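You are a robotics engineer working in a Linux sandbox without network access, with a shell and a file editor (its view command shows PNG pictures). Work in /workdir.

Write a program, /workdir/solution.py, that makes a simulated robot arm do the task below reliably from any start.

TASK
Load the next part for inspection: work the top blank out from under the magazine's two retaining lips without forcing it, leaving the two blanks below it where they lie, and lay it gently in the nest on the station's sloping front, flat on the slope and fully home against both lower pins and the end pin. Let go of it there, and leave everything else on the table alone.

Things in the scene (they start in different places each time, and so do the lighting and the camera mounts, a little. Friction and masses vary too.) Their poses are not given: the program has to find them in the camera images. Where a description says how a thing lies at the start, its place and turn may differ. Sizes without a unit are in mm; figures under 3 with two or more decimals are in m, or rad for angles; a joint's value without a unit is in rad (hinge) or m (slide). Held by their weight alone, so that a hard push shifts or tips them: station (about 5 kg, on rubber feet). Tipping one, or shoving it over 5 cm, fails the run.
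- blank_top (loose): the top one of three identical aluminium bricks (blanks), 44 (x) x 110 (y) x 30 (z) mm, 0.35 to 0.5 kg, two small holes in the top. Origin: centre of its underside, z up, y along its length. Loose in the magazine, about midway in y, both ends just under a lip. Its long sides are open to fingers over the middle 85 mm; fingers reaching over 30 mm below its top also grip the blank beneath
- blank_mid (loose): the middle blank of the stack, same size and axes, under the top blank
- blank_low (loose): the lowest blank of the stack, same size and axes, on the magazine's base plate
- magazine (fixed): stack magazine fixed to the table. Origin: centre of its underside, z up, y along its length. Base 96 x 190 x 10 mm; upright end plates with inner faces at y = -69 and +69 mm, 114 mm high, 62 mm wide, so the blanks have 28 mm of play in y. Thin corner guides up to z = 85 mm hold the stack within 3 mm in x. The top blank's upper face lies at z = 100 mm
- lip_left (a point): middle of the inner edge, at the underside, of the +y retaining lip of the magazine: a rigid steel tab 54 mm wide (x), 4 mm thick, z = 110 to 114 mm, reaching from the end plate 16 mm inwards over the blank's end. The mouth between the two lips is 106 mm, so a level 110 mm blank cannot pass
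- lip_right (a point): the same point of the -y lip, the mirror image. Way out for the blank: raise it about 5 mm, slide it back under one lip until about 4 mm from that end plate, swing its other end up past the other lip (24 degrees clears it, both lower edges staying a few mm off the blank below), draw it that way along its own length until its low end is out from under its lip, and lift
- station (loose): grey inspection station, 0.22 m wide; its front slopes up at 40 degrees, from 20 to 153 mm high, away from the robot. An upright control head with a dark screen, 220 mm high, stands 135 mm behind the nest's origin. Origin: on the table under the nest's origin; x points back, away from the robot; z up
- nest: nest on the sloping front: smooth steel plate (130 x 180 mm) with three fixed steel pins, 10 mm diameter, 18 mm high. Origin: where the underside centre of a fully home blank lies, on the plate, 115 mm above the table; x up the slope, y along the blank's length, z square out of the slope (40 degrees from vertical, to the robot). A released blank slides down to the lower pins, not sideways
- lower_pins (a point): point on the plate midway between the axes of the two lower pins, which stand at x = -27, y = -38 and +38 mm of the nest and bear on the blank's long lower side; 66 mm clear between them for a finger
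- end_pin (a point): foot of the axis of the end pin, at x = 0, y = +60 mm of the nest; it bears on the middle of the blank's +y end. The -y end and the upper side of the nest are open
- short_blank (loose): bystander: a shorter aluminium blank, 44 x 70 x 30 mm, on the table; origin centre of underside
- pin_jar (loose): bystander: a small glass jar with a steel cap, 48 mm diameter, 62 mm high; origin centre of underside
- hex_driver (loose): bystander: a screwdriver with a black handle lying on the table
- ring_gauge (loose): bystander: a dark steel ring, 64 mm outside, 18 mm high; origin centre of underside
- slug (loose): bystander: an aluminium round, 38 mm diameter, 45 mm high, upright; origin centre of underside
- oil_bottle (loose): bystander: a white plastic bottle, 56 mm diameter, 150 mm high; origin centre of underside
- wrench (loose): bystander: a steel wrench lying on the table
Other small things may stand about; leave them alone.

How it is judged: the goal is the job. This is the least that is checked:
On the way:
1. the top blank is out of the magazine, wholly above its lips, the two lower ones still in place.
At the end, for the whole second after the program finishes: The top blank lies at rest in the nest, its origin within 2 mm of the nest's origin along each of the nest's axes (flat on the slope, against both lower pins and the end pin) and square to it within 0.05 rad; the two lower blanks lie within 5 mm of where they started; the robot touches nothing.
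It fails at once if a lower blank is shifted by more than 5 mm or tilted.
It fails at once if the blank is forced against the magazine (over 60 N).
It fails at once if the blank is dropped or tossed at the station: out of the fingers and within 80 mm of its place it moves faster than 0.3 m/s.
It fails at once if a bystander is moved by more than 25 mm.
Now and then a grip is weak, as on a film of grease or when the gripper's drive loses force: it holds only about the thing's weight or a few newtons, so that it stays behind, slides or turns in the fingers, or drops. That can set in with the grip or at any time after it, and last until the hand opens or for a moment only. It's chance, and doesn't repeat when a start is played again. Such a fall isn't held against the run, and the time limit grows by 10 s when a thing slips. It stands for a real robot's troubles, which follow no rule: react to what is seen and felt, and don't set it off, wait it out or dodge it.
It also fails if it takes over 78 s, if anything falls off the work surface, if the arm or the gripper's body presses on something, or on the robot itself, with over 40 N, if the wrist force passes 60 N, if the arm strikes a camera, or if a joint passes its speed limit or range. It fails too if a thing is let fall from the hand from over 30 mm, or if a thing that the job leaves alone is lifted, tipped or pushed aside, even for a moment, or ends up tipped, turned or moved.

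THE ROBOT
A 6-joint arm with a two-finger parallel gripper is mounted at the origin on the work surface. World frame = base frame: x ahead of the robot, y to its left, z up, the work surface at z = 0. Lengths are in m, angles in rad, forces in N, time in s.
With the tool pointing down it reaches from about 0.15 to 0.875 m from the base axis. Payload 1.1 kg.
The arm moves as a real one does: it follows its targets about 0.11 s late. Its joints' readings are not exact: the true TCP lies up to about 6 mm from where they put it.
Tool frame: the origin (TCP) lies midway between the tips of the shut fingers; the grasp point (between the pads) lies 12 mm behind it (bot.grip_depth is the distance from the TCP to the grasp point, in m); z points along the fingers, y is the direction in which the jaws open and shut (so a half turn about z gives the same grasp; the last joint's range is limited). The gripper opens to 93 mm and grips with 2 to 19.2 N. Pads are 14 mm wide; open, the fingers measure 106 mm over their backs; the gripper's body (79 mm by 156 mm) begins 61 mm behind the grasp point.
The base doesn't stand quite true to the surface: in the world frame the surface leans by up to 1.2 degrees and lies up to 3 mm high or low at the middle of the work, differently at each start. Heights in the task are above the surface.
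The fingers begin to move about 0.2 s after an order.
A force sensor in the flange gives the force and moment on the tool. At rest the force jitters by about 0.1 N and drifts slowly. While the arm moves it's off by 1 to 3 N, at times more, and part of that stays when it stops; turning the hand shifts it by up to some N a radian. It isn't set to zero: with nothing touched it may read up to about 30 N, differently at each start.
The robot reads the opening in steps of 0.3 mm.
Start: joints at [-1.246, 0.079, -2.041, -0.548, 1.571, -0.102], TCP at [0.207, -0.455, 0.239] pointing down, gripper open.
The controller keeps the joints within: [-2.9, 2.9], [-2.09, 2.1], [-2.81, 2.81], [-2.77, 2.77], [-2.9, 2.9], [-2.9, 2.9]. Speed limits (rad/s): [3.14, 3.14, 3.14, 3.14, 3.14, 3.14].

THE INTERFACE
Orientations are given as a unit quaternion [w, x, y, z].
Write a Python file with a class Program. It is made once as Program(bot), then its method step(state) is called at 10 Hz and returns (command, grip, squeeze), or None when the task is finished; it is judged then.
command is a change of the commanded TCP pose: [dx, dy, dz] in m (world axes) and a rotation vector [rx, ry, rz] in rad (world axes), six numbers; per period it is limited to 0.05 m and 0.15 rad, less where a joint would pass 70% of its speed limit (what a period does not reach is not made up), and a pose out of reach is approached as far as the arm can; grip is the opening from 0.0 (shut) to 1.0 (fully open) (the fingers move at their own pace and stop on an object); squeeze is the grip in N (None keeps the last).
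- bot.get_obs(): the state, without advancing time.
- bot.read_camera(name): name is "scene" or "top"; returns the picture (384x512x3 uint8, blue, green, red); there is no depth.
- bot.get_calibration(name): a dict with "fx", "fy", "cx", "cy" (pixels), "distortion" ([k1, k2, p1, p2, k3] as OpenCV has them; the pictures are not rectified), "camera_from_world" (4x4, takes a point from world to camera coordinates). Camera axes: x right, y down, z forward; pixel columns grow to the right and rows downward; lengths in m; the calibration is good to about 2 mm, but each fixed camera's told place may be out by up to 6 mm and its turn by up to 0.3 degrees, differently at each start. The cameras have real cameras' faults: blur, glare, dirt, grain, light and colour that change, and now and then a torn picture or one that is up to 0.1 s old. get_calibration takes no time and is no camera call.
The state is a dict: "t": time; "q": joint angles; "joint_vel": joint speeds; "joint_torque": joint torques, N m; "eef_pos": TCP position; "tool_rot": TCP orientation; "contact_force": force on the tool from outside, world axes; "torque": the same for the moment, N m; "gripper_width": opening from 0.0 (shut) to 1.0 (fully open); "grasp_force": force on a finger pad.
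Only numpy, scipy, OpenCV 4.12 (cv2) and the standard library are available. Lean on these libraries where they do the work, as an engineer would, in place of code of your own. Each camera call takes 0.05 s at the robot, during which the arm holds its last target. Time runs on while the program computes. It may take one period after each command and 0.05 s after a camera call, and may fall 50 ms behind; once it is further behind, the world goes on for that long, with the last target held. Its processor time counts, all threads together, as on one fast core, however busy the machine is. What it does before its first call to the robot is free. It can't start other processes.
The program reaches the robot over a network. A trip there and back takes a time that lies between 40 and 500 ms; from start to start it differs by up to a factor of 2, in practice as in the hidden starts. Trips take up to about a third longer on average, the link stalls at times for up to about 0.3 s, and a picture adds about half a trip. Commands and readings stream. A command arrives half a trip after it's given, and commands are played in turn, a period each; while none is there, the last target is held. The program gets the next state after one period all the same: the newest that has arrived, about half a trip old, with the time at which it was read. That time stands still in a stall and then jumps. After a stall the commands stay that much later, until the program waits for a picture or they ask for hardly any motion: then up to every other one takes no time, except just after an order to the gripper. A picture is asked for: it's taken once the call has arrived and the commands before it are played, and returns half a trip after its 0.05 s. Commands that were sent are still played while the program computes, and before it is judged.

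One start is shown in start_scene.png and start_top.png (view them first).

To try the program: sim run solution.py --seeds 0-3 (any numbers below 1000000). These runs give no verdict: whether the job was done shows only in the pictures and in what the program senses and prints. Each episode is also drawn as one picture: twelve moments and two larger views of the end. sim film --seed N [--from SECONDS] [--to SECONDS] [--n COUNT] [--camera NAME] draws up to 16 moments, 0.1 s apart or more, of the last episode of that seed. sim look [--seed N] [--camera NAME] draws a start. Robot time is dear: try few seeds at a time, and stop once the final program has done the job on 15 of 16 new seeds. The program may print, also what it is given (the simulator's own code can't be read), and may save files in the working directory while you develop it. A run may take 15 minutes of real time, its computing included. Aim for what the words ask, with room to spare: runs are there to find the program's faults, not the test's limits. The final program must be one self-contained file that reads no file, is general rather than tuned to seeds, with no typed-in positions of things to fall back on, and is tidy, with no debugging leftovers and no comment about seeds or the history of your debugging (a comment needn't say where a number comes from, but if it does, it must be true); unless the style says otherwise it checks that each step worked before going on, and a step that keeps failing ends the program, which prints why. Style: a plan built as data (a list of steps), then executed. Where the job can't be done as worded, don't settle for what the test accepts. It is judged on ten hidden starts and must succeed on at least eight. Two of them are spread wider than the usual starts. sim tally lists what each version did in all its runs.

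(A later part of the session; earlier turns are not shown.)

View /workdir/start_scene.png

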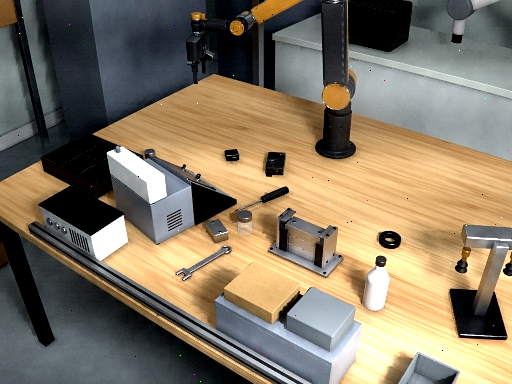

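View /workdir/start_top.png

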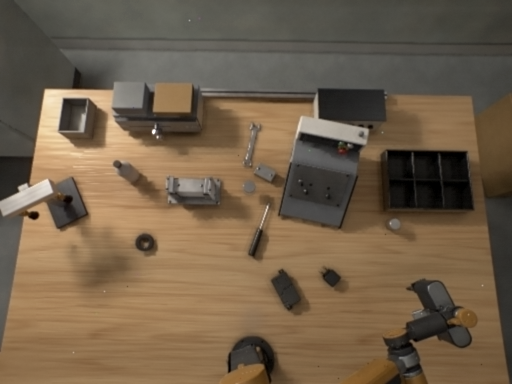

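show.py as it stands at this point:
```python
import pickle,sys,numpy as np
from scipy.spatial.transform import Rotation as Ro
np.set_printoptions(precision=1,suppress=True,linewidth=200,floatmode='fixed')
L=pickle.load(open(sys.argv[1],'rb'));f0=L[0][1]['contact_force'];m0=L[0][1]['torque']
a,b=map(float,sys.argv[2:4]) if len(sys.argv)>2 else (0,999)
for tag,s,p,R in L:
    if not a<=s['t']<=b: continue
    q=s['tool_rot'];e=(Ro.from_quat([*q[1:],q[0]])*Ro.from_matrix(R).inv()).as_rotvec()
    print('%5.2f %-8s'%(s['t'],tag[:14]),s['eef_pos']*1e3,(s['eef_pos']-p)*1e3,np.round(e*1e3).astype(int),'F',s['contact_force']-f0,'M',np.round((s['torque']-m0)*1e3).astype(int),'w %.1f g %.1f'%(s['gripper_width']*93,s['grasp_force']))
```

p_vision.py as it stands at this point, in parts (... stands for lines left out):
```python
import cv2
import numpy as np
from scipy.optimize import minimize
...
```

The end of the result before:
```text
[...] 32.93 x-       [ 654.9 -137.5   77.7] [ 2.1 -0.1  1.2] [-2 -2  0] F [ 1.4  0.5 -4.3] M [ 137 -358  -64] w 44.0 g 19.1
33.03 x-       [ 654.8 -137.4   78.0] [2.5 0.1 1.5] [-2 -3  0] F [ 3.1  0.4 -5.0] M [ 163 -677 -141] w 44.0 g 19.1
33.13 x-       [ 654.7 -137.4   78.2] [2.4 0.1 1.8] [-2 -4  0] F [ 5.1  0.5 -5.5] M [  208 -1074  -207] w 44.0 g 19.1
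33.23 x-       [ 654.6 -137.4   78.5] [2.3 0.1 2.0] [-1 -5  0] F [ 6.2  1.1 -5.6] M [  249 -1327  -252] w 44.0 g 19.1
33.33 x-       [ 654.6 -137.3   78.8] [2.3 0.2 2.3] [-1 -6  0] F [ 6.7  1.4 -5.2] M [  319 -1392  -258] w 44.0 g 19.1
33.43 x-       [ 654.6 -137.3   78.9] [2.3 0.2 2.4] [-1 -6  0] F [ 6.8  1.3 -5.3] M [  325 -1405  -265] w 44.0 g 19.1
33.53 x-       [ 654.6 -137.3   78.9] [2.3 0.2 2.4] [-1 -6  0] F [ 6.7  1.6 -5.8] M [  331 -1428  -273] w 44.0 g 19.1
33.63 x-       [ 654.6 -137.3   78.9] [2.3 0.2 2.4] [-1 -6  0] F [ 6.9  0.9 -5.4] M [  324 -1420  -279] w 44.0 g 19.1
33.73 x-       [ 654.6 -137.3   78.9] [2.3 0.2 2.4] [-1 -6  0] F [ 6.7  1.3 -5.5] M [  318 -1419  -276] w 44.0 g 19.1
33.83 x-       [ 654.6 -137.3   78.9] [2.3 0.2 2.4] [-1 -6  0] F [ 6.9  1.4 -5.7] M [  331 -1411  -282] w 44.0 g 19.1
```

```bash
cd /workdir; cat > p_arm.py <<'E'

# ---------------------------------------------------------------- arm

PERIOD = 0.1
FULL_OPENING = 93 * MM
FIRM, LIGHT = 19.2, 3.0
DOWN = np.array([[0, -1, 0], [-1, 0, 0], [0, 0, -1.0]])    # tool pointing down, jaws along x


class StepFailed(Exception):
    pass


def rotation_between(a, b):
    return Rotation.from_matrix(b.R @ a.R.T).as_rotvec()


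def blend(a, b, u):
    return Frame(a.p + u * (b.p - a.p), turn(rotation_between(a, b), u) @ a.R)


class Arm:
    """Motions and touches. Each is a generator that yields one command per period."""

    def __init__(self):
        self.state = self.target = None
        self.forces = deque(maxlen=3)
        self.opening, self.squeeze = FULL_OPENING, FIRM
        self.holding = False

    def update(self, state):
        self.state = state
        self.pose = Frame(state["eef_pos"], Rotation.from_quat(np.roll(state["tool_rot"], -1)).as_matrix())
        self.width = state["gripper_width"] * FULL_OPENING
        self.forces.append(np.array(state["contact_force"]))
        if self.target is None:
            self.target = self.pose

    @property
    def force(self):
        return np.mean(self.forces, axis=0)

    def send(self, target):
        change = np.r_[target.p - self.target.p, rotation_between(self.target, target)]
        self.target = target
        yield change, self.opening / FULL_OPENING, self.squeeze
        if self.holding and self.width < BLANK_WIDTH - 4 * MM:
            self.holding = False
            raise StepFailed("the blank has left the fingers")

    def wait(self, seconds):
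        for _ in range(round(seconds / PERIOD)):
            yield from self.send(self.target)

    def settle(self, tolerance=0.8 * MM, timeout=1.2):
        """Wait until the arm has come to rest at its target."""
        for _ in range(round(timeout / PERIOD)):
            before = self.pose.p
            yield from self.send(self.target)
            if np.linalg.norm(self.pose.p - before) < 0.3 * MM and np.linalg.norm(self.pose.p - self.target.p) < tolerance:
                return

    def rest(self):
        """Come to rest in free space and take the measured position as the target."""
        yield from self.wait(0.7)
        for _ in range(10):
            before, stamp = self.pose.p, self.state["t"]
            yield from self.send(self.target)
            if self.state["t"] > stamp and np.linalg.norm(self.pose.p - before) < 0.15 * MM:
                break
        self.target = Frame(self.pose.p, self.target.R)

    def follow(self, path, seconds, limit=15.0):
        """Follow path(u), u from 0 to 1; give up if the force changes by more than the limit."""
        base = self.force
        n = max(2, int(np.ceil(seconds / PERIOD)))
        for i in range(1, n + 1):
            yield from self.send(path(0.5 - 0.5 * np.cos(np.pi * i / n)))
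            if np.linalg.norm(self.forces[-1] - base) > limit:
                yield from self.send(self.pose)
                raise StepFailed("something is in the way")

    def move(self, goal, speed=0.2, limit=15.0):
        start = self.target
        distance = np.linalg.norm(goal.p - start.p)
        seconds = max(distance / speed, 2.5 * np.sqrt(distance), np.linalg.norm(rotation_between(start, goal)) / 0.55)
        yield from self.follow(lambda u: blend(start, goal, u), seconds, limit)

    def move_to(self, point, speed=0.2, limit=15.0):
        yield from self.move(Frame(point, self.target.R), speed, limit)

    def touch(self, direction, reach, speed=10 * MM, threshold=2.5, firm=3.0):
        """Creep along a direction until something pushes back; returns how far the TCP got."""
        base, start = self.force, self.target.p
        while (self.pose.p - start) @ direction < reach:
            if (base - self.forces[-1]) @ direction > threshold:
                yield from self.wait(0.3)
                if (base - self.forces[-1]) @ direction > firm:
                    return (self.pose.p - start) @ direction
            room = 5.5 * MM - (self.target.p - self.pose.p) @ direction
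            yield from self.send(Frame(self.target.p + direction * np.clip(room, 0.1 * MM, speed * PERIOD), self.target.R))
        raise StepFailed("felt nothing where a surface should be")

    def probe(self, direction, reach, back_off, **options):
        """Touch a surface and back off from it; returns the TCP position at the touch."""
        start = self.target.p
        depth = yield from self.touch(direction, reach, **options)
        yield from self.send(Frame(start + direction * (depth - back_off), self.target.R))
        return start + direction * depth

    def set_fingers(self, opening, squeeze=None, speed=0.3):
        """Run the fingers to an opening and wait until they have stopped."""
        self.squeeze = squeeze or self.squeeze
        for value in np.linspace(self.width, opening, int(abs(opening - self.width) / speed / PERIOD) + 2)[1:]:
            self.opening = float(np.clip(value, 0, FULL_OPENING))
            yield from self.send(self.target)
        yield from self.wait(0.4)
        for _ in range(10):
            before, stamp = self.width, self.state["t"]
            yield from self.send(self.target)
            if self.state["t"] > stamp and abs(self.width - before) < 0.5 * MM:
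                return

E
cat > p_job.py <<'E'

# ---------------------------------------------------------------- job

BLANK_WIDTH, BLANK_LENGTH, BLANK_HEIGHT = 44 * MM, 110 * MM, 30 * MM
STACK_TOP, LIP_UNDERSIDE, LIP_EDGE, END_PLATE, GUIDE_PLAY = 100 * MM, 110 * MM, 53 * MM, 69 * MM, 2.7 * MM
FINGER_HALF_WIDTH = 7 * MM
TIP_HEIGHT = 5 * MM         # of the fingertips above the blank's underside
SWING = np.radians(25)
CARRY_HEIGHT = 195 * MM

class Program:
    def __init__(self, bot):
        self.bot = bot
        self.arm = Arm()
        self.commands = self.execute()

    def step(self, state):
        self.arm.update(state)
        return next(self.commands, None)

    def execute(self):
        plan = [self.locate, self.feel_top, self.feel_lip, self.grip, self.raise_blank, self.centre, self.slide, self.swing, self.draw,
                self.carry, self.lay, self.seat, self.let_go, self.inspect]
        for step in plan:
            self.current = step.__name__
            try:
                yield from step()
            except StepFailed as e:
                print("failed", step.__name__, e)
                yield from self.arm.wait(1)
                return

    def look(self, name="top", n=2):
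        return View(self.bot.get_calibration(name), np.mean([self.bot.read_camera(name) for _ in range(n)], axis=0))

    def locate(self):
        view = self.look()
        m, a = view.search(MAGAZINE, np.radians(np.arange(-48, 49, 3)))
        s, b = view.search(STATION, np.radians(np.arange(-40, 41, 2)))
        self.magazine_seen = self.magazine = on_table(*view.refine(MAGAZINE, m))
        self.station_seen = on_table(*view.refine(STATION, s))
        self.side = np.sign(self.magazine.to_local(self.station_seen.p)[1])
        print("seen", m, s, a, b)
        yield from self.arm.wait(0.1)

    def correct_magazine(self, axis, touched, nominal):
        self.magazine = self.magazine.shifted(axis * (self.magazine.to_local(touched) @ axis - nominal))

    def feel_top(self):
        arm = self.arm
        arm.opening = 0
        start, above = arm.target, self.magazine @ Frame([0, 0, 0.2], DOWN)
        goal = self.magazine @ Frame([0, 0, STACK_TOP + 18 * MM], DOWN)
        def path(u):
            f = blend(start, above, u)
            f.p[2] += 0.1 * np.sin(np.pi * u)
            return f
        yield from arm.follow(path, 2.6)
        yield from arm.move(goal)
        yield from arm.rest()
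        point = yield from arm.probe(-Z, 35 * MM, 5 * MM, speed=12 * MM)
        self.correct_magazine(Z, point, STACK_TOP)

    def feel_lip(self):
        arm = self.arm
        yield from arm.wait(0.3)
        yield from arm.move_to(self.magazine.to_world([0, -self.side * 28 * MM, STACK_TOP + 5 * MM]))
        yield from arm.wait(0.3)
        point = yield from arm.probe(-self.side * self.magazine.R[:, 1], 38 * MM, 4 * MM, speed=12 * MM)
        self.correct_magazine(Y, point, -self.side * (LIP_EDGE - FINGER_HALF_WIDTH))

    def grip(self):
        arm = self.arm
        arm.opening = FULL_OPENING
        yield from arm.move_to(self.magazine.to_world([0, 0, STACK_TOP + 6 * MM]), limit=30)
        yield from arm.wait(0.2)
        yield from arm.move_to(self.magazine.to_world([0, 0, STACK_TOP - BLANK_HEIGHT + TIP_HEIGHT]), speed=0.04)
        yield from arm.settle()
        self.empty = base = arm.force
        yield from arm.set_fingers(BLANK_WIDTH - 8 * MM, LIGHT, speed=0.1)
        gap = arm.width - BLANK_WIDTH
        push = (arm.force - base) @ self.magazine.R[:, 0]
        print("gap", gap, push)
        if gap > 1.2 * MM:
            shift = np.sign(push) * (gap / 2 + GUIDE_PLAY)
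            self.correct_magazine(X, arm.pose.p, -shift)
            yield from arm.move_to(self.magazine.to_world([0, 0, STACK_TOP - BLANK_HEIGHT + TIP_HEIGHT]))
            yield from arm.settle()
        yield from arm.set_fingers(0, FIRM, speed=1)
        self.tool = Frame([0, 0, self.magazine.to_local(arm.pose.p)[2] - STACK_TOP + BLANK_HEIGHT], DOWN)
        arm.holding = True

    def raise_blank(self):
        arm = self.arm
        yield from arm.move_to(arm.target.p + 5 * MM * Z)
        yield from arm.wait(0.6)
        yield from arm.settle()
        print("weight", arm.force - self.empty)

    def centre(self):
        point = yield from self.arm.probe(self.magazine.R[:, 0], 9 * MM, GUIDE_PLAY, speed=6 * MM, threshold=1.8, firm=2.5)
        self.correct_magazine(X, point, GUIDE_PLAY)
        yield from self.arm.wait(0.6)
        print("offset", (self.magazine.p - self.magazine_seen.p) / MM)

    def slide(self):
        arm = self.arm
        point = yield from arm.probe(-self.side * self.magazine.R[:, 1], 22 * MM, 4 * MM, speed=9 * MM)
        offset = self.magazine.to_local(point)[1] + self.side * (END_PLATE - BLANK_LENGTH / 2)
        self.tool = Frame([0, offset, self.tool.p[2]], DOWN)
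        print("tool", self.tool.p / MM)
        yield from arm.wait(0.4)

    def tilted(self, angle, drawn=0.0):
        s, c = np.sin(angle), np.cos(angle)
        floor = STACK_TOP - BLANK_HEIGHT
        corner_y = END_PLATE - 4 * MM
        ceiling = LIP_UNDERSIDE - BLANK_HEIGHT * c - (corner_y - LIP_EDGE) * s / c
        corner = Frame([0, -self.side * (corner_y - BLANK_HEIGHT * s), (floor + ceiling) / 2], turn(X, self.side * angle))
        return self.magazine @ corner.shifted([0, self.side * (BLANK_LENGTH / 2 + drawn), 0]) @ self.tool

    def swing(self):
        yield from self.arm.follow(lambda u: self.tilted(u * SWING), 3.0, limit=10)

    def draw(self):
        arm = self.arm
        yield from arm.follow(lambda u: self.tilted(SWING, u * 22 * MM), 1.2, limit=10)
        yield from arm.wait(0.2)
        yield from arm.move_to(arm.target.p + 50 * MM * Z, speed=0.05, limit=10)

    def carry(self):
        arm = self.arm
        station = Frame(self.station_seen.p + self.magazine.p - self.magazine_seen.p, self.station_seen.R)
        self.nest = station @ NEST_ON_STATION
        ready = self.nest.shifted([17 * MM, -12 * MM, 32 * MM]) @ self.tool
        level = station.R @ DOWN
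        yield from arm.move(Frame([*arm.target.p[:2], CARRY_HEIGHT - 15 * MM], self.magazine.R @ DOWN))
        over = Frame([*(ready.p - 25 * MM * station.R[:, 0])[:2], CARRY_HEIGHT], level)
        yield from arm.move(over)
        yield from arm.move(ready)
        yield from arm.rest()

    def lay(self):
        arm = self.arm
        point = yield from arm.probe(-self.nest.R[:, 2], 48 * MM, 1.5 * MM, speed=11 * MM)
        print("plate", (self.nest.to_local(point) - self.tool.p) / MM)
        yield from arm.wait(0.7)

    def seat(self):
        arm = self.arm
        point = yield from arm.probe(-self.nest.R[:, 0], 32 * MM, 1.0 * MM, speed=9 * MM)
        print("pins", (self.nest.to_local(point) - self.tool.p) / MM)
        yield from arm.wait(0.7)
        point = yield from arm.probe(self.nest.R[:, 1], 26 * MM, -0.3 * MM, speed=8 * MM)
        print("end", (self.nest.to_local(point) - self.tool.p) / MM)
        yield from arm.move_to(arm.target.p + self.nest.R @ [-0.8 * MM, 0, -1.2 * MM])
        yield from arm.wait(0.6)

    def let_go(self):
        arm = self.arm
        arm.holding = False
        yield from arm.set_fingers(BLANK_WIDTH + 20 * MM, speed=0.04)
        yield from arm.move_to(arm.target.p + 60 * MM * self.nest.R[:, 2])

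    def inspect(self):
        arm = self.arm
        azimuth = np.arctan2(self.nest.p[1], self.nest.p[0]) - self.side * 0.8
        yield from arm.move(Frame([0.38 * np.cos(azimuth), 0.38 * np.sin(azimuth), 0.28], DOWN), speed=0.25)
        yield from arm.wait(0.3)
        self.look()
E
cat > dev_tail.py <<'E'

import pickle, os, traceback
_Base = Program
class _Bot:
    def __init__(s, b, prog): s.b = b; s.prog = prog
    def __getattr__(s, n): return getattr(s.b, n)
    def read_camera(s, n):
        im = s.b.read_camera(n); s.prog._pics.append((n, s.prog.arm.state['t'], s.prog.current, im)); return im
class Program(_Base):
    def __init__(s, bot):
        s._pics = []; s._log = []; s._b = bot; s._last = None
        super().__init__(_Bot(bot, s))
    def step(s, st):
        try: r = super().step(st)
        except Exception:
            print(traceback.format_exc()); r = None
        s._log.append((s.current, st, s.arm.target.p.copy(), s.arm.target.R.copy()))
        if r is None or st['t'] > 76 and len(s._log) % 10 == 0:
            cal = {c: s._b.get_calibration(c) for c in ('top', 'scene')}
            key = '%d' % abs(round(cal['top']['camera_from_world'][0][3] * 1e6))
            pickle.dump(s._log, open('data/log_%s.pkl' % key, 'wb'))
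            fr = {k: (v.p, v.R) for k, v in vars(s).items() if isinstance(v, Frame)}
            pickle.dump((cal, s._pics, fr), open('data/pics_%s.pkl' % key, 'wb'))
            if r is None:
                tags = [(l[0], l[1]['t']) for i, l in enumerate(s._log) if i == 0 or l[0] != s._log[i - 1][0]]
                print('KEY', key, ' '.join('%s@%.1f' % t for t in tags))
        return r
E
sed -i 's/^import cv2$/from collections import deque\n\nimport cv2/' p_vision.py
cat p_vision.py p_arm.py p_job.py dev_tail.py > dev.py; sim run dev.py --seeds 0-2
```

```text
seed 0: ran (47.92 s, 0.67 s of it while the program computed)
  peaks (forces smoothed over 0.04 s; joint_speed as a share of its limit): {'wrist_N': 22.77, 'joint_speed': 0.46}
  printed:
    seen [ 0.568       0.127      -0.26179939] [ 0.619      -0.194       0.06981317] 0.45798922 0.7961711
    gap 0.007337757731958772 -6.263160955458357
    weight [-0.4502863   0.65209025 -4.97070887]
    offset [-8.46953253 -3.7602036  -0.35034417]
    tool [0.         0.28661983 4.7688193 ]
    plate [ 17.26716104 -12.07302984  -6.61543315]
    pins [ 2.76878199e-03 -1.20730298e+01 -5.11543315e+00]
    end [ 1.00276878 -0.24486053 -5.11543315]
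    KEY 6489 locate@0.0 feel_top@1.1 feel_lip@7.5 grip@10.2 raise_blank@15.3 centre@16.2 slide@18.0 swing@20.7 draw@23.7 carry@26.1 lay@30.7 seat@35.6 let_go@42.1 inspect@43.9
seed 1: ran (47.48 s, 0.69 s of it while the program computed)
  peaks (forces smoothed over 0.04 s; joint_speed as a share of its limit): {'wrist_N': 16.33, 'joint_speed': 0.46}
  printed:
    seen [ 0.658      -0.134       0.26179939] [ 0.586       0.271      -0.03490659] 0.5862211 0.6869692
    gap 0.00024690721649485436 -0.13330026196807698
    weight [-0.50357288 -0.19424591 -4.76997519]
    offset [  3.48735596 -10.69668397  -6.55581743]
    tool [0.         1.69111037 5.01476852]
    plate [ 17.21093772 -11.93820187  -0.82753638]
    pins [  1.81104316 -11.93820187   0.67246362]
    end [ 2.81104316 -2.26314861  0.67246362]
    KEY 30327 locate@0.0 feel_top@1.1 feel_lip@8.1 grip@12.3 raise_blank@15.9 centre@16.9 slide@18.8 swing@21.3 draw@24.3 carry@26.7 lay@31.7 seat@36.0 let_go@41.8 inspect@43.6
seed 2: ran (48.3 s, 0.7 s of it while the program computed)
  peaks (forces smoothed over 0.04 s; joint_speed as a share of its limit): {'wrist_N': 27.48, 'joint_speed': 0.5}
  printed:
    seen [ 0.556       0.145      -0.26179939] [ 0.604      -0.209      -0.17453293] 0.5652931 0.8118127
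    gap 0.01074136597938146 -6.57173134956666
    weight [-0.68994383  0.84334295 -3.20732044]
    offset [-9.90319216 -3.62255501 -3.04085357]
    tool [0.         0.2247323  4.73510229]
    plate [ 17.13847234 -12.07765004  -6.68087935]
    pins [ -2.00665894 -12.07765004  -5.18087935]
    end [-1.00665894 -0.45164063 -5.18087935]
    KEY 48363 locate@0.0 feel_top@1.1 feel_lip@7.7 grip@10.5 raise_blank@15.4 centre@16.3 slide@18.1 swing@20.9 draw@23.9 carry@26.3 lay@31.0 seat@35.9 let_go@42.6 inspect@44.4
seed 0 drawn, picture: /workdir/pics/film_20_0.png
seed 1 drawn, picture: /workdir/pics/film_20_1.png
seed 2 drawn, picture: /workdir/pics/film_20_2.png
3 run
```

View /workdir/pics/film_20_2.png

```bash
cd /workdir; python3 show.py data/log_48363.pkl 10 28
```

```bash
cd /workdir; python3 show.py data/log_48363.pkl 28 45
```

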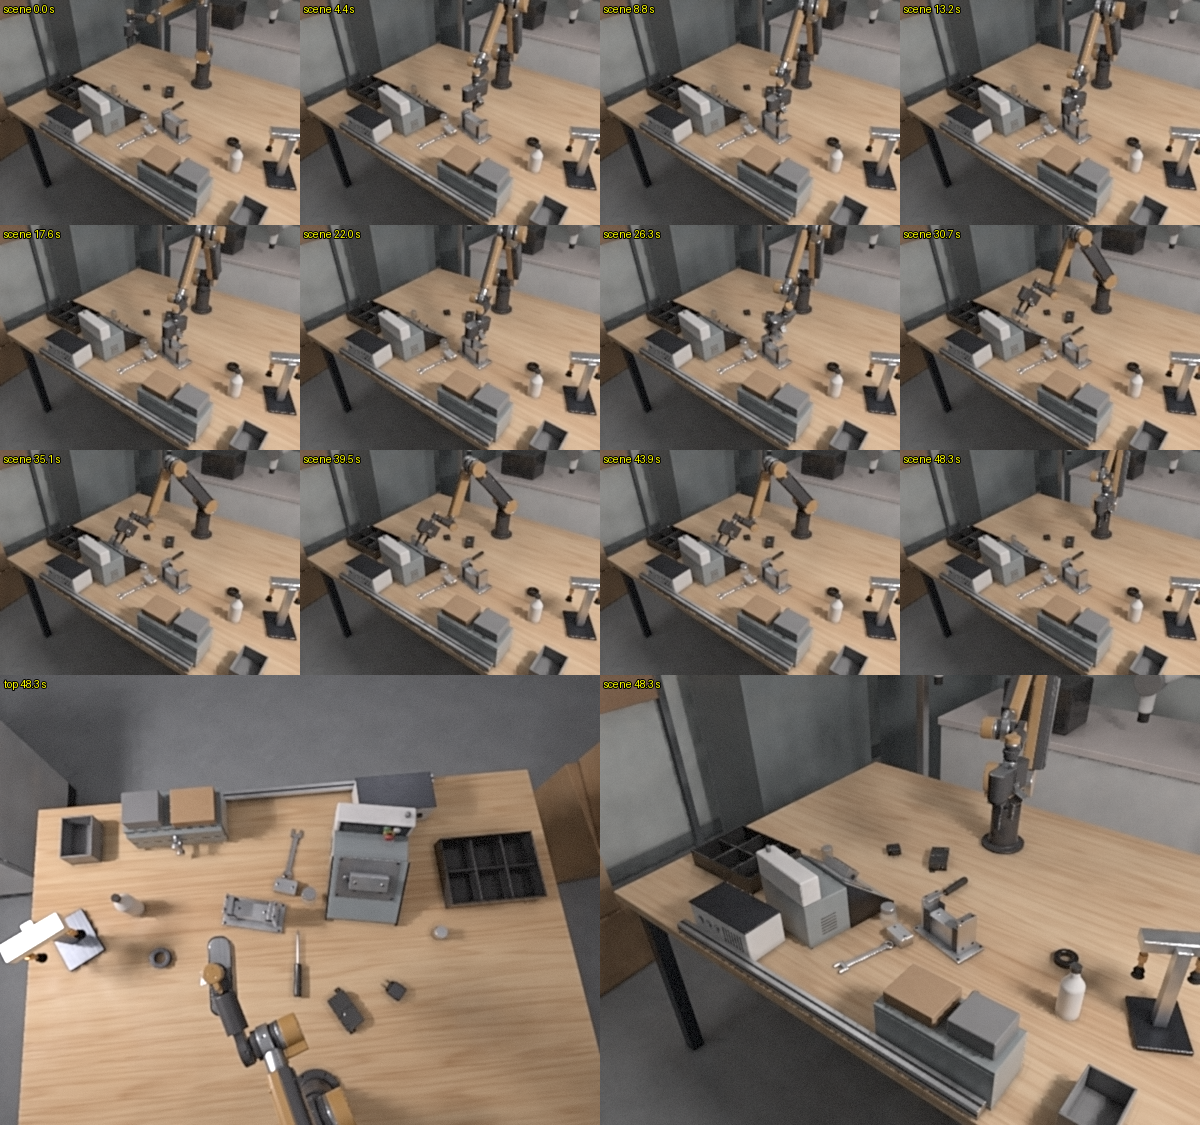

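```text
10.02 feel_lip [566.1 179.9 101.8] [-0.9 -3.5 -0.2] [-1  0  0] F [-1.5 -1.8 -0.0] M [-257   73   37] w 0.6 g 0.5
10.12 feel_lip [566.2 179.9 101.7] [-0.9 -3.5 -0.3] [-4  1 -1] F [-5.8 -6.8  4.1] M [-1013   901    51] w 0.6 g 3.1
10.22 feel_lip [566.2 179.9 101.7] [-0.8 -3.5 -0.3] [-7  2 -2] F [-9.8 -9.6  7.8] M [-1519  1546    70] w 0.6 g 5.0
10.32 feel_lip [566.2 180.0 101.6] [-0.8 -3.5 -0.3] [-9  2 -2] F [-11.7 -11.4   8.8] M [-1830  1904    65] w 0.6 g 6.2
10.42 feel_lip [566.2 180.0 101.6] [ 1.1  3.9 -0.3] [-9  2 -3] F [-12.2 -11.3   9.4] M [-1824  1920    65] w 0.6 g 6.2
10.52 grip     [566.2 180.0 101.6] [ 1.8  6.6 -0.4] [-9  2 -3] F [-11.8 -11.6   8.9] M [-1836  1905    71] w 0.6 g 6.2
10.62 grip     [566.2 179.9 101.6] [ 3.7 14.0 -0.6] [-7  2 -1] F [-6.0 -6.7  4.9] M [-1053   924    57] w 0.6 g 3.3
10.72 grip     [565.6 177.8 101.1] [ 5.6 22.0 -1.4] [-1  2  1] F [ 0.1 -0.1 -0.3] M [-167   14   13] w 0.6 g 0.0
10.82 grip     [564.1 173.6 100.9] [ 6.8 28.0 -1.8] [-1  2  2] F [-0.6 -1.6  0.0] M [-143   -3   30] w 0.9 g 0.0
10.92 grip     [562.2 166.0 101.3] [ 6.7 27.9 -1.6] [-1  2  2] F [-0.7 -1.1  0.7] M [-150   -2   20] w 21.0 g 0.0
11.02 grip     [559.8 155.8 101.9] [ 5.0 20.4 -1.0] [-1  1  1] F [-1.2 -1.1  0.4] M [-150   14   19] w 49.6 g 0.0
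11.12 grip     [557.4 145.7 102.5] [ 2.6 10.3 -0.5] [-1  1  0] F [-2.1 -0.5  0.5] M [-167   14   12] w 79.1 g 0.0
11.22 grip     [555.7 138.5 102.8] [ 0.9  3.1 -0.2] [-1  0 -1] F [-1.0 -0.8  0.8] M [-177   17   19] w 91.3 g 0.0
11.32 grip     [555.0 135.6 102.9] [0.2 0.2 1.1] [-1  0 -1] F [-1.1 -1.2  0.7] M [-173   22   28] w 92.7 g 0.0
11.42 grip     [554.8 135.3 102.8] [ 0.1 -0.1  4.4] [-1  0  0] F [-0.5 -1.0  0.3] M [-150   14   35] w 93.0 g 0.0
11.52 grip     [554.9 135.3 102.9] [ 0.1 -0.1  9.5] [-1  0  0] F [-0.6 -1.3 -0.0] M [-153   12   39] w 93.0 g 0.0
11.62 grip     [555.3 135.4 102.7] [ 0.5 -0.0 15.2] [-1 -3  0] F [-0.7 -0.6 -0.0] M [-159   -2   23] w 93.0 g 0.0
11.72 grip     [555.3 135.3  99.3] [ 0.5 -0.0 17.7] [-1 -3  0] F [-0.1 -0.9  0.8] M [-159   13   27] w 93.0 g 0.0
11.82 grip     [555.0 135.3  93.6] [ 0.2 -0.1 17.1] [-1 -1  0] F [-0.4 -1.5  1.0] M [-151   19   22] w 93.0 g 0.0
11.92 grip     [554.8 135.2  87.2] [ 0.0 -0.1 14.1] [-1  0  0] F [-0.8 -1.1  0.9] M [-148    1   25] w 93.0 g 0.0
12.02 grip     [554.7 135.2  81.1] [-0.1 -0.2  9.2] [-1  1  0] F [-0.7 -1.3 -0.2] M [-146   16   24] w 93.0 g 0.0
12.12 grip     [554.6 135.2  76.1] [-0.2 -0.2  4.2] [-1  1  0] F [-0.6 -0.9 -1.1] M [-160  -10   23] w 93.0 g 0.0
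12.22 grip     [554.6 135.2  72.9] [-0.2 -0.2  1.0] [-1  1  0] F [-0.1 -1.4  0.3] M [-155   21   22] w 93.0 g 0.0
12.32 grip     [554.6 135.2  71.8] [-0.1 -0.2 -0.2] [-1  1  0] F [-0.8 -1.3  0.1] M [-153    5   18] w 93.0 g 0.0
12.42 grip     [554.8 135.2  71.8] [-0.0 -0.1 -0.2] [-1  0  0] F [-0.4 -1.3  0.2] M [-151   18   17] w 93.0 g 0.0
12.52 grip     [554.8 135.2  71.8] [ 0.0 -0.1 -0.2] [-1  0  0] F [-0.6 -1.3  0.2] M [-147   10   19] w 93.0 g 0.0
12.62 grip     [554.8 135.2  71.8] [ 0.0 -0.1 -0.2] [-1  0  0] F [-0.2 -1.0  0.3] M [-159   10   35] w 93.0 g 0.0
12.72 grip     [554.8 135.2  71.8] [ 0.0 -0.1 -0.2] [-1  0  0] F [-0.6 -1.2  0.3] M [-153   10   31] w 92.5 g 0.0
12.82 grip     [554.8 135.2  71.8] [ 0.0 -0.1 -0.2] [-1  0  0] F [-0.6 -1.5  0.2] M [-157   12   26] w 84.5 g 0.0
12.92 grip     [554.8 135.2  71.8] [ 0.0 -0.1 -0.2] [-1  0  0] F [-0.6 -1.3  0.3] M [-148   10   30] w 75.2 g 0.0
13.02 grip     [554.8 135.2  71.8] [ 0.0 -0.1 -0.2] [-1  0  0] F [-0.5 -1.7  0.2] M [-159   18   16] w 65.5 g 0.0
13.12 grip     [554.6 135.3  71.7] [-0.2 -0.1 -0.3] [-1  1  0] F [-2.3 -0.4  0.1] M [-13 290  23] w 56.2 g 0.6
13.22 grip     [554.1 135.5  71.4] [-0.7  0.1 -0.5] [0 2 0] F [-7.2 -1.6  6.7] M [-115 1286   93] w 54.7 g 3.0
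13.32 grip     [554.1 135.5  71.4] [-0.7  0.1 -0.5] [0 2 0] F [-7.2 -1.6  7.1] M [-116 1309   75] w 54.5 g 3.0
13.42 grip     [554.1 135.5  71.4] [-0.7  0.1 -0.5] [0 2 0] F [-7.5 -1.7  7.0] M [-118 1293   85] w 54.7 g 3.0
13.52 grip     [554.1 135.5  71.4] [ 1.4 -0.4 -0.5] [0 2 0] F [-7.2 -1.7  7.0] M [-121 1293   87] w 54.7 g 3.0
13.62 grip     [554.1 135.5  71.4] [ 5.7 -1.5 -0.5] [0 2 0] F [-7.2 -1.6  7.3] M [-110 1294   97] w 54.7 g 3.0
13.72 grip     [553.5 135.7  71.1] [ 7.2 -1.8 -0.9] [0 3 1] F [-6.8 -1.0  6.3] M [  61 1197   44] w 53.3 g 3.0
13.82 grip     [551.1 136.4  70.5] [ 4.8 -1.1 -1.4] [0 4 1] F [-6.1 -0.8  6.3] M [  59 1199   50] w 48.5 g 3.0
13.92 grip     [548.2 136.8  70.6] [ 1.9 -0.7 -1.4] [-1  3  1] F [ 0.6 -1.0 -0.6] M [-147  -43   28] w 44.0 g 3.0
14.02 grip     [546.4 137.0  70.6] [ 0.1 -0.5 -1.4] [-1  3  0] F [-0.6 -1.8 -1.3] M [-136  -42   25] w 44.0 g 3.0
14.12 grip     [545.8 137.1  70.6] [-0.5 -0.4 -1.4] [-2  3  0] F [-0.3 -0.9 -2.3] M [-148  -26   15] w 44.0 g 3.0
14.22 grip     [545.6 137.2  70.6] [-0.7 -0.4 -1.4] [-2  3  0] F [-0.2 -0.9 -3.0] M [-152  -19    9] w 44.0 g 3.0
14.32 grip     [545.5 137.2  70.6] [-0.8 -0.3 -1.3] [-2  3  0] F [-0.3 -0.4 -3.3] M [-143    0   10] w 44.0 g 3.0
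14.42 grip     [545.5 137.3  70.8] [-0.8 -0.2 -1.1] [-1  3  0] F [ 0.0 -0.8 -3.8] M [-153    3   18] w 44.0 g 3.0
14.52 grip     [545.7 137.4  71.1] [-0.6 -0.2 -0.9] [-1  2  0] F [-0.4 -0.9 -3.9] M [-142   -2   14] w 44.0 g 3.0
14.62 grip     [545.7 137.4  71.3] [-0.6 -0.1 -0.7] [-1  2  0] F [-0.5 -0.5 -3.3] M [-150    9   20] w 44.0 g 3.0
14.72 grip     [545.8 137.4  71.4] [-0.5 -0.1 -0.6] [-1  2  0] F [ 0.1 -0.8 -3.8] M [-146   16    8] w 44.0 g 3.0
14.82 grip     [545.8 137.4  71.4] [-0.5 -0.1 -0.6] [-1  1  0] F [-0.5 -0.9 -3.7] M [-154   -7   14] w 44.0 g 3.0
14.92 grip     [545.8 137.4  71.4] [-0.5 -0.1 -0.5] [-1  1  0] F [-0.5 -0.9 -3.7] M [-159   10   25] w 44.0 g 19.2
15.02 grip     [545.8 137.4  71.4] [-0.5 -0.1 -0.5] [-1  1  0] F [-0.6 -0.7 -3.9] M [-153   14   12] w 44.0 g 19.2
15.12 grip     [545.8 137.4  71.4] [-0.5 -0.1 -0.5] [-1  1  0] F [-0.6 -0.7 -3.6] M [-146    2   22] w 44.0 g 19.2
15.22 grip     [545.9 137.4  71.5] [-0.4 -0.1 -0.4] [-1  1  0] F [-0.3 -0.8 -3.7] M [-167    5   11] w 44.0 g 19.2
15.32 grip     [546.1 137.5  71.7] [-0.2 -0.1 -0.3] [-1  1  0] F [-0.4 -0.6 -3.5] M [-149   -4   11] w 44.0 g 19.2
15.42 raise_blank [546.2 137.5  71.7] [-0.1 -0.1 -2.8] [-1  1  0] F [-0.2 -0.7 -3.7] M [-153    9   13] w 44.0 g 19.2
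15.52 raise_blank [546.2 137.5  71.7] [-0.1 -0.1 -5.2] [-1  0  0] F [-0.4 -0.8 -3.1] M [-149    3   10] w 44.0 g 19.2
15.62 raise_blank [546.3 137.5  72.2] [ 0.0 -0.0 -4.7] [-1  0  0] F [-0.2 -0.7 -3.3] M [-150  -13   16] w 44.0 g 19.2
15.72 raise_blank [546.3 137.5  74.3] [ 0.0 -0.0 -2.6] [-1  0  0] F [-0.3 -1.4 -3.6] M [-150    7   38] w 44.0 g 19.2
15.82 raise_blank [546.6 137.6  76.8] [ 0.3 -0.0 -0.2] [-1 -1  0] F [-1.1 -0.2 -3.2] M [-152  -22   25] w 44.0 g 19.2
15.92 raise_blank [546.5 137.5  77.2] [ 0.2 -0.0  0.2] [-1 -1  0] F [-1.4  0.1 -3.2] M [-151    4   23] w 44.0 g 19.2
16.02 raise_blank [546.5 137.5  77.1] [ 0.2 -0.0  0.2] [-1  0  0] F [-1.0 -0.9 -2.8] M [-165   12   17] w 44.0 g 19.2
16.12 raise_blank [546.5 137.5  77.1] [ 0.2 -0.0  0.2] [-1  0  0] F [-1.1 -0.6 -2.8] M [-153   12   15] w 44.0 g 19.2
16.22 raise_blank [546.4 137.5  77.1] [ 0.1 -0.0  0.2] [-1  0  0] F [-1.1 -0.5 -2.9] M [-146    3   21] w 44.0 g 19.2
16.32 centre   [546.4 137.5  77.1] [-0.4  0.1  0.1] [-1  0  0] F [-1.1 -0.4 -3.2] M [-152   17   11] w 44.0 g 19.2
16.42 centre   [546.4 137.5  77.1] [-1.0  0.2  0.1] [-1  0  0] F [-1.1 -0.3 -2.8] M [-142    5   23] w 44.0 g 19.2
16.52 centre   [546.4 137.5  77.1] [-1.6  0.4  0.1] [-1  0  0] F [-0.8 -0.5 -3.1] M [-140   22   14] w 44.0 g 19.2
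16.62 centre   [546.8 137.6  77.3] [-1.9  0.6  0.4] [-1  0  0] F [-1.7 -0.3 -3.7] M [-157    2   13] w 44.0 g 19.2
16.72 centre   [547.5 137.7  77.6] [-1.7  0.9  0.6] [-1 -1  0] F [-0.8 -1.1 -3.5] M [-146    4   24] w 44.0 g 19.2
16.82 centre   [547.9 137.7  77.3] [-1.8  1.1  0.3] [-1  0  1] F [-1.4 -1.6 -3.5] M [-165   -1   26] w 44.0 g 19.2
16.92 centre   [548.4 137.6  77.0] [-1.9  1.1  0.1] [-1  0  1] F [-0.8 -1.7 -3.0] M [-139   27   31] w 44.0 g 19.2
17.02 centre   [549.0 137.2  76.9] [-1.9  0.9 -0.1] [-1  0  1] F [-1.5 -1.0 -3.3] M [-106  199   92] w 44.0 g 19.2
17.12 centre   [549.0 137.1  76.3] [-1.9  0.7 -0.6] [-1  2  1] F [-3.4  0.1 -3.1] M [-15 469  91] w 44.0 g 19.2
17.22 centre   [549.0 137.1  75.9] [-1.9  0.7 -1.0] [0 4 1] F [-6.2  0.3 -2.5] M [ 75 894  99] w 44.0 g 19.2
17.32 centre   [549.0 137.1  75.6] [-1.9  0.7 -1.4] [0 5 1] F [-7.4  0.6 -2.4] M [ 129 1109   80] w 44.0 g 19.2
17.42 centre   [549.0 137.1  75.5] [ 2.7 -0.5 -1.5] [0 5 1] F [-7.4  0.6 -2.2] M [ 116 1127   75] w 44.0 g 19.2
17.52 centre   [549.0 137.1  75.5] [ 2.7 -0.5 -1.5] [0 5 1] F [-7.4  0.4 -1.8] M [ 111 1126   82] w 44.0 g 19.2
17.62 centre   [549.0 137.0  75.5] [ 2.6 -0.5 -1.5] [0 5 1] F [-3.4  0.4 -3.6] M [111 476  79] w 44.0 g 19.2
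17.72 centre   [548.2 136.4  76.2] [ 1.9 -1.1 -0.8] [-2  1 -1] F [-1.0 -1.1 -3.5] M [-152   25   29] w 44.0 g 19.2
17.82 centre   [547.4 136.4  76.5] [ 1.1 -1.1 -0.4] [-2  0 -2] F [-0.6 -1.2 -3.5] M [-154   10   21] w 44.0 g 19.2
17.92 centre   [547.0 136.6  76.6] [ 0.7 -0.9 -0.3] [-2  0 -1] F [-1.1 -1.4 -3.2] M [-149    7   25] w 44.0 g 19.2
18.02 centre   [546.7 136.9  76.7] [ 0.4 -0.6 -0.3] [-2  0 -1] F [-1.0 -1.4 -3.1] M [-146    8   31] w 44.0 g 19.2
18.12 slide    [546.6 137.2  76.7] [-0.0 -1.2 -0.2] [-1  0  0] F [-0.5 -1.0 -3.1] M [-145   18   30] w 44.0 g 19.2
18.22 slide    [546.5 137.3  76.8] [-0.3 -2.0 -0.2] [-1  0  0] F [-0.6 -0.7 -2.8] M [-139   12   21] w 44.0 g 19.2
18.32 slide    [546.4 137.5  76.8] [-0.6 -2.6 -0.2] [-1  0  0] F [-0.1 -0.8 -3.1] M [-149   18   21] w 44.0 g 19.2
18.42 slide    [546.2 138.3  76.8] [-1.0 -2.8 -0.2] [-1  0  0] F [-1.2 -1.2 -3.1] M [-138   17   16] w 44.0 g 19.2
18.52 slide    [546.2 139.2  76.9] [-1.3 -2.7 -0.0] [-1  0  0] F [-0.9 -0.3 -3.7] M [-156   17   25] w 44.0 g 19.2
18.62 slide    [546.8 140.1  77.5] [-0.9 -2.6  0.6] [-1 -1  0] F [-1.4 -1.0 -3.6] M [-162    2   21] w 44.0 g 19.2
18.72 slide    [547.3 141.0  77.7] [-0.6 -2.6  0.7] [-1 -1  0] F [-0.6 -1.1 -3.5] M [-152    4   33] w 44.0 g 19.2
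18.82 slide    [547.4 141.9  77.3] [-0.7 -2.6  0.3] [-1 -1  0] F [-0.5 -0.7 -3.3] M [-148    5   27] w 44.0 g 19.2
18.92 slide    [547.6 142.8  77.0] [-0.7 -2.6  0.1] [-1  0  0] F [-1.0 -0.7 -3.3] M [-157    8   23] w 44.0 g 19.2
18.97 slide    [547.7 143.2  76.9] [-0.8 -3.1 -0.0] [-1  0  0] F [-0.7 -0.2 -3.5] M [-143    5   19] w 44.0 g 19.2
18.97 slide    [547.7 143.2  76.9] [-1.1 -3.9 -0.0] [-1  0  0] F [-0.7 -0.2 -3.5] M [-143    5   19] w 44.0 g 19.2
19.22 slide    [548.3 145.2  76.8] [-0.8 -2.8 -0.2] [-1  0  0] F [-1.0 -0.8 -3.8] M [-137    3   37] w 44.0 g 19.2
19.32 slide    [548.3 145.6  76.8] [-0.9 -3.3 -0.2] [-1  0  0] F [-0.6 -0.8 -3.1] M [-167   12   21] w 44.0 g 19.2
19.42 slide    [548.6 146.4  76.8] [-0.9 -3.4 -0.2] [-1  0  0] F [-0.8 -1.2 -4.0] M [-141   -4   22] w 44.0 g 19.2
19.52 slide    [548.8 147.3  76.8] [-0.9 -3.4 -0.2] [-1  0  0] F [-0.5 -1.1 -3.6] M [-152    5   15] w 44.0 g 19.2
19.62 slide    [549.0 148.1  76.8] [-0.9 -3.3 -0.2] [-1  0  0] F [-1.7 -1.3 -3.4] M [-154    8   27] w 44.0 g 19.2
19.72 slide    [549.2 149.0  76.8] [-0.9 -3.3 -0.2] [-1  0  0] F [-0.7 -1.8 -3.3] M [-138   10   31] w 44.0 g 19.2
19.82 slide    [549.5 149.9  76.8] [-0.9 -3.3 -0.2] [-1  0  0] F [-0.8 -1.4 -3.5] M [-150   13   25] w 44.0 g 19.2
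19.92 slide    [549.7 150.8  76.8] [-0.9 -3.3 -0.2] [-1  0  0] F [-1.1 -1.0 -3.8] M [-152    5   16] w 44.0 g 19.2
20.02 slide    [549.9 151.4  76.7] [-0.9 -3.6 -0.2] [-2  1  0] F [-1.4 -3.0 -3.5] M [-459   95   68] w 44.0 g 19.2
20.12 slide    [549.9 151.3  76.5] [-0.9 -3.7 -0.5] [-4  1 -1] F [-2.2 -5.5 -2.8] M [-828  243  124] w 44.0 g 19.2
20.22 slide    [550.0 151.3  76.2] [-0.8 -3.7 -0.7] [-6  2 -1] F [-3.7 -8.0 -2.6] M [-1235   390   180] w 44.0 g 19.2
20.32 slide    [550.1 151.3  76.0] [-0.7 -3.7 -1.0] [-8  2 -2] F [-4.2 -9.9 -1.9] M [-1529   530   227] w 44.0 g 19.2
20.42 slide    [550.2 151.2  75.8] [ 1.3  3.8 -1.2] [-9  3 -2] F [ -4.3 -10.9  -2.2] M [-1649   524   240] w 44.0 g 19.2
20.52 slide    [550.2 151.2  75.8] [ 1.3  3.8 -1.2] [-9  3 -2] F [ -4.6 -11.3  -2.1] M [-1661   583   252] w 44.0 g 19.2
20.62 slide    [550.2 151.2  75.8] [ 1.3  3.8 -1.2] [-9  3 -2] F [ -4.3 -11.1  -2.3] M [-1663   555   241] w 44.0 g 19.2
20.72 slide    [550.1 151.2  75.8] [ 1.3  3.8 -1.2] [-5  3 -1] F [-0.8 -3.7 -4.0] M [-572    7   48] w 44.0 g 19.2
20.82 slide    [549.3 149.6  75.9] [ 0.5  2.1 -1.0] [0 2 0] F [-1.3 -1.2 -3.4] M [-187   -6   29] w 44.0 g 19.2
20.92 swing    [548.9 148.8  76.2] [ 0.1  1.4 -0.6] [1 1 1] F [-0.7 -1.1 -3.4] M [-148    4   29] w 44.0 g 19.2
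21.02 swing    [548.9 148.5  76.4] [ 0.0  1.1 -0.5] [4 0 1] F [-0.5 -0.4 -3.3] M [-144    4   12] w 44.0 g 19.2
21.12 swing    [548.8 148.1  76.6] [ 0.0  0.9 -0.6] [10 -2  1] F [-0.9 -0.6 -3.3] M [-159   -2   10] w 44.0 g 19.2
21.22 swing    [548.8 147.8  76.6] [ 0.1  0.8 -1.0] [17 -4  0] F [-1.0 -0.0 -3.4] M [-154   -1   12] w 44.0 g 19.2
21.32 swing    [548.9 147.4  76.6] [ 0.2  0.7 -1.5] [25 -7  0] F [-0.8 -0.5 -3.3] M [-154  -13   24] w 44.0 g 19.2
21.42 swing    [548.4 146.6  76.3] [-0.2  0.1 -2.4] [33 -8 -1] F [-0.2 -0.3 -3.8] M [-151  -15   24] w 44.0 g 19.2
21.52 swing    [548.1 146.0  76.4] [-0.4 -0.2 -3.0] [41 -9 -1] F [-0.7 -1.1 -3.5] M [-141   11   31] w 44.0 g 19.2
21.62 swing    [548.4 146.1  77.2] [-0.1  0.3 -3.1] [ 48 -11  -1] F [-0.8 -0.9 -3.4] M [-125    7   25] w 44.0 g 19.2
21.72 swing    [548.5 146.2  77.9] [ 0.1  0.7 -3.2] [ 55 -13  -1] F [-1.2 -1.6 -2.4] M [-115    5   31] w 44.0 g 19.2
21.82 swing    [548.5 146.1  78.6] [ 0.2  1.0 -3.5] [ 61 -15   0] F [-0.1 -1.3 -3.5] M [-103  -11   16] w 44.0 g 19.2
21.92 swing    [548.4 145.9  79.4] [ 0.2  1.2 -3.7] [ 66 -17   0] F [-0.0 -2.0 -3.1] M [-96  -6  27] w 44.0 g 19.2
22.02 swing    [548.3 145.7  80.2] [ 0.3  1.3 -3.9] [ 71 -18   0] F [-0.1 -2.4 -3.4] M [-77 -10  38] w 44.0 g 19.2
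22.12 swing    [548.3 145.3  81.1] [ 0.3  1.3 -4.1] [ 75 -19   0] F [-0.4 -1.0 -2.8] M [-65 -13  19] w 44.0 g 19.2
22.22 swing    [548.2 145.0  82.1] [ 0.3  1.3 -4.3] [ 78 -20   0] F [ 0.0 -0.5 -3.1] M [-44 -16   9] w 44.0 g 19.2
22.32 swing    [548.1 144.6  83.1] [ 0.3  1.2 -4.4] [ 81 -20   0] F [-0.8 -1.0 -3.5] M [-32 -13  24] w 44.0 g 19.2
22.42 swing    [548.0 144.3  84.1] [ 0.2  1.2 -4.4] [ 82 -21   0] F [-0.7 -1.7 -3.3] M [-12 -28  28] w 44.0 g 19.2
22.52 swing    [547.9 144.0  85.2] [ 0.2  1.1 -4.5] [ 82 -21   0] F [-0.7 -1.2 -4.0] M [ 15 -49  33] w 44.0 g 19.2
22.62 swing    [547.8 143.6  86.4] [ 0.2  0.9 -4.4] [ 82 -21   0] F [-0.7 -1.6 -3.2] M [ 27 -31  23] w 44.0 g 19.2
22.72 swing    [547.8 143.4  87.6] [ 0.2  0.8 -4.2] [ 80 -20   0] F [-0.5 -0.6 -3.0] M [ 59 -25  30] w 44.0 g 19.2
22.82 swing    [547.8 143.1  89.1] [ 0.2  0.7 -3.7] [ 78 -20   0] F [-0.5 -0.6 -2.5] M [ 65 -46  18] w 44.0 g 19.2
22.92 swing    [547.9 142.9  90.6] [ 0.3  0.6 -3.1] [ 75 -20   0] F [-0.7 -0.8 -2.7] M [ 88 -40  15] w 44.0 g 19.2
23.02 swing    [548.0 142.8  92.1] [ 0.4  0.6 -2.5] [ 72 -20   0] F [-0.8 -0.5 -2.2] M [100 -57  21] w 44.0 g 19.2
23.12 swing    [547.8 142.6  92.7] [ 0.3  0.4 -2.7] [ 67 -18   0] F [-1.4 -1.4 -2.8] M [128 -50  24] w 44.0 g 19.2
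23.22 swing    [547.6 142.4  93.3] [ 0.1  0.3 -2.8] [ 61 -16   0] F [-0.4 -0.5 -2.9] M [138 -52  14] w 44.0 g 19.2
23.32 swing    [547.6 142.3  93.9] [ 0.0  0.2 -2.7] [ 55 -14   0] F [-1.0 -0.7 -2.8] M [158 -73  17] w 44.0 g 19.2
23.42 swing    [547.5 142.2  94.6] [ 0.0  0.1 -2.5] [ 48 -12   0] F [-1.1 -0.6 -2.8] M [182 -69  20] w 44.0 g 19.2
23.52 swing    [547.5 142.1  95.3] [-0.0  0.1 -2.2] [ 40 -10   0] F [-1.3 -0.9 -2.6] M [190 -65  10] w 44.0 g 19.2
23.62 swing    [547.5 142.1  96.0] [-0.0  0.0 -1.8] [33 -8  0] F [-0.4 -0.6 -2.7] M [188 -78  16] w 44.0 g 19.2
23.72 swing    [547.5 142.1  96.5] [-0.0 -0.0 -1.4] [24 -6  0] F [-1.2 -0.9 -2.5] M [212 -73  21] w 44.0 g 19.2
23.82 swing    [547.5 142.1  97.0] [-0.0 -0.0 -1.0] [16 -4  0] F [-1.0 -1.2 -2.3] M [217 -66  17] w 44.0 g 19.2
23.92 draw     [547.5 142.0  97.3] [ 0.0  0.3 -0.8] [ 8 -2  0] F [-1.0 -1.1 -2.1] M [227 -70  19] w 44.0 g 19.2
24.02 draw     [547.5 142.0  97.6] [ 0.3  1.3 -1.0] [ 3 -1  0] F [-0.5 -0.5 -2.6] M [217 -73  22] w 44.0 g 19.2
24.12 draw     [547.5 142.0  97.7] [ 0.7  2.8 -1.6] [0 0 0] F [-0.4 -0.5 -2.5] M [237 -87  19] w 44.0 g 19.2
24.22 draw     [547.4 141.9  97.8] [ 1.1  4.7 -2.5] [-1  0  0] F [-0.4 -0.3 -2.4] M [232 -69  14] w 44.0 g 19.2
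24.32 draw     [547.4 141.9  97.8] [ 1.7  7.0 -3.6] [-1  0  0] F [-0.4 -0.7 -2.6] M [240 -75  15] w 44.0 g 19.2
24.42 draw     [547.2 141.4  97.9] [ 2.2  9.0 -4.8] [-1  1  1] F [-0.7 -0.8 -2.5] M [252 -78  24] w 44.0 g 19.2
24.52 draw     [546.5 139.5  98.6] [ 2.1  9.6 -5.3] [-2  2  1] F [-0.9 -0.6 -2.9] M [238 -70   5] w 44.0 g 19.2
24.62 draw     [546.0 137.2  99.9] [ 2.2  9.6 -5.1] [-1  1  1] F [-0.3 -0.8 -2.9] M [225 -74  19] w 44.0 g 19.2
24.72 draw     [545.5 134.6 101.3] [ 2.2  9.0 -4.6] [-1  1  0] F [-0.9 -1.2 -3.4] M [236 -78  16] w 44.0 g 19.2
24.82 draw     [544.9 131.9 102.7] [ 2.0  7.9 -4.0] [-1  1  0] F [-1.3 -0.4 -3.1] M [235 -69  25] w 44.0 g 19.2
24.92 draw     [544.3 129.4 103.9] [ 1.6  6.3 -3.2] [-1  0  0] F [-0.3 -0.6 -3.3] M [231 -72  14] w 44.0 g 19.2
25.02 draw     [543.7 127.1 105.0] [ 1.1  4.4 -2.3] [-1  0  0] F [-0.6 -0.1 -3.1] M [215 -78  20] w 44.0 g 19.2
25.12 draw     [543.2 125.2 105.9] [ 0.6  2.5 -1.4] [-1  0  0] F [-0.5 -0.3 -3.0] M [227 -80   1] w 44.0 g 19.2
25.22 draw     [542.9 123.8 106.6] [ 0.3  1.1 -0.7] [-1  0  0] F [-0.3 -0.2 -3.5] M [224 -88  15] w 44.0 g 19.2
25.32 draw     [542.6 123.0 107.0] [ 0.1  0.2 -1.5] [-1  0  0] F [-1.0 -0.6 -4.1] M [214 -82  11] w 44.0 g 19.2
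25.42 draw     [542.6 122.7 107.1] [-0.0 -0.0 -5.0] [-1  0  0] F [-0.8 -0.6 -3.6] M [231 -91  15] w 44.0 g 19.2
25.52 draw     [542.5 122.7 107.1] [ -0.1  -0.0 -10.5] [-1  0  0] F [-0.9 -0.5 -3.7] M [238 -89  24] w 44.0 g 19.2
25.62 draw     [542.6 122.7 107.4] [  0.0  -0.0 -17.2] [-1  0  0] F [-1.1 -0.7 -3.6] M [ 238 -100    7] w 44.0 g 19.2
25.72 draw     [542.0 122.6 108.7] [ -0.6  -0.2 -23.6] [-1  2  0] F [-0.8 -1.0 -3.3] M [ 225 -104   22] w 44.0 g 19.2
25.82 draw     [541.5 122.4 112.2] [ -1.1  -0.3 -27.8] [-2  3  0] F [-0.5 -0.3 -3.7] M [240 -82  10] w 44.0 g 19.2
25.92 draw     [542.0 122.6 118.5] [ -0.6  -0.2 -28.5] [-1  2  0] F [ 0.7 -1.5 -3.8] M [227 -78  27] w 44.0 g 19.2
26.02 draw     [542.3 122.7 126.0] [ -0.3  -0.1 -26.5] [-1  1  0] F [-0.6 -0.8 -2.5] M [227 -74  19] w 44.0 g 19.2
26.12 draw     [542.5 122.7 133.9] [ -0.1  -0.1 -22.2] [-1  0  0] F [-1.0 -2.2 -2.7] M [227 -87  24] w 44.0 g 19.2
26.22 draw     [542.6 122.7 141.5] [  0.0  -0.0 -15.8] [-1  0  0] F [-1.0 -0.2 -3.3] M [216 -82  14] w 44.0 g 19.2
26.32 carry    [542.6 122.7 148.1] [  0.1  -0.0 -10.1] [-17   4   0] F [-1.5 -0.9 -3.7] M [211 -99  32] w 44.0 g 19.2
26.42 carry    [542.7 122.7 153.2] [ 0.1 -0.0 -7.5] [-63  15   0] F [-0.4 -0.1 -2.8] M [206 -90   8] w 44.0 g 19.2
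26.52 carry    [542.7 122.7 156.1] [ 0.1 -0.0 -8.2] [-132   33    0] F [-0.6 -1.0 -3.4] M [207 -87  31] w 44.0 g 19.2
26.62 carry    [542.8 122.9 157.4] [  0.2   0.1 -11.2] [-207   53    0] F [-0.9 -1.5 -3.4] M [251 -78  39] w 44.0 g 19.2
26.72 carry    [543.1 123.3 158.8] [  0.5   0.5 -14.2] [-263   67    1] F [-0.8 -1.0 -3.4] M [228 -86  31] w 44.0 g 19.2
26.82 carry    [542.8 123.2 161.1] [  0.2   0.4 -15.6] [-282   73    1] F [-1.2 -0.7 -2.1] M [180 -53  21] w 44.0 g 19.2
26.92 carry    [542.8 123.0 165.0] [  0.2   0.2 -14.2] [-259   67    0] F [-1.6 -0.3 -3.6] M [112 -50   8] w 44.0 g 19.2
27.02 carry    [542.9 122.6 169.4] [  0.3  -0.1 -10.6] [-197   51   -1] F [-1.2 -0.7 -4.6] M [ 33 -44  32] w 44.0 g 19.2
27.12 carry    [542.9 122.2 173.8] [ 0.2  2.1 -6.3] [-121   31   -2] F [-1.4 -0.8 -4.3] M [-43 -28  26] w 44.0 g 19.2
27.22 carry    [543.0 121.8 177.4] [-0.1  9.3 -3.1] [-60  14  -3] F [-0.2 -0.8 -4.5] M [-106   -2   24] w 44.0 g 19.2
27.32 carry    [543.0 121.4 179.6] [-0.6 21.6 -1.4] [-22   4  -6] F [-0.8 -1.0 -3.4] M [-160    8   24] w 44.0 g 19.2
27.42 carry    [542.9 121.1 180.2] [-1.4 38.3 -1.6] [-6  1 -8] F [-1.7 -1.1 -3.5] M [-127   16   31] w 44.0 g 19.2
27.52 carry    [542.8 118.0 180.1] [-2.3 56.2 -2.6] [-2  1 -9] F [-0.6  0.0 -3.6] M [-102   16   17] w 44.0 g 19.2
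27.62 carry    [543.1 109.6 180.3] [-3.1 72.2 -3.5] [ -2   1 -12] F [-1.5 -0.9 -4.2] M [-104    9   23] w 44.0 g 19.2
27.72 carry    [543.7  96.0 180.9] [-3.6 85.6 -4.0] [ -1   1 -14] F [-0.7  0.5 -2.6] M [-118   18   28] w 44.0 g 19.2
27.82 carry    [544.6  78.1 181.8] [-3.9 96.4 -4.4] [ -1   0 -17] F [-1.1 -1.8 -4.0] M [-115   14   31] w 44.0 g 19.2
27.92 carry    [545.8  56.5 183.0] [ -4.0 104.4  -4.5] [ -1  -1 -19] F [-1.2 -0.3 -4.4] M [-123   -7   25] w 44.0 g 19.2
```

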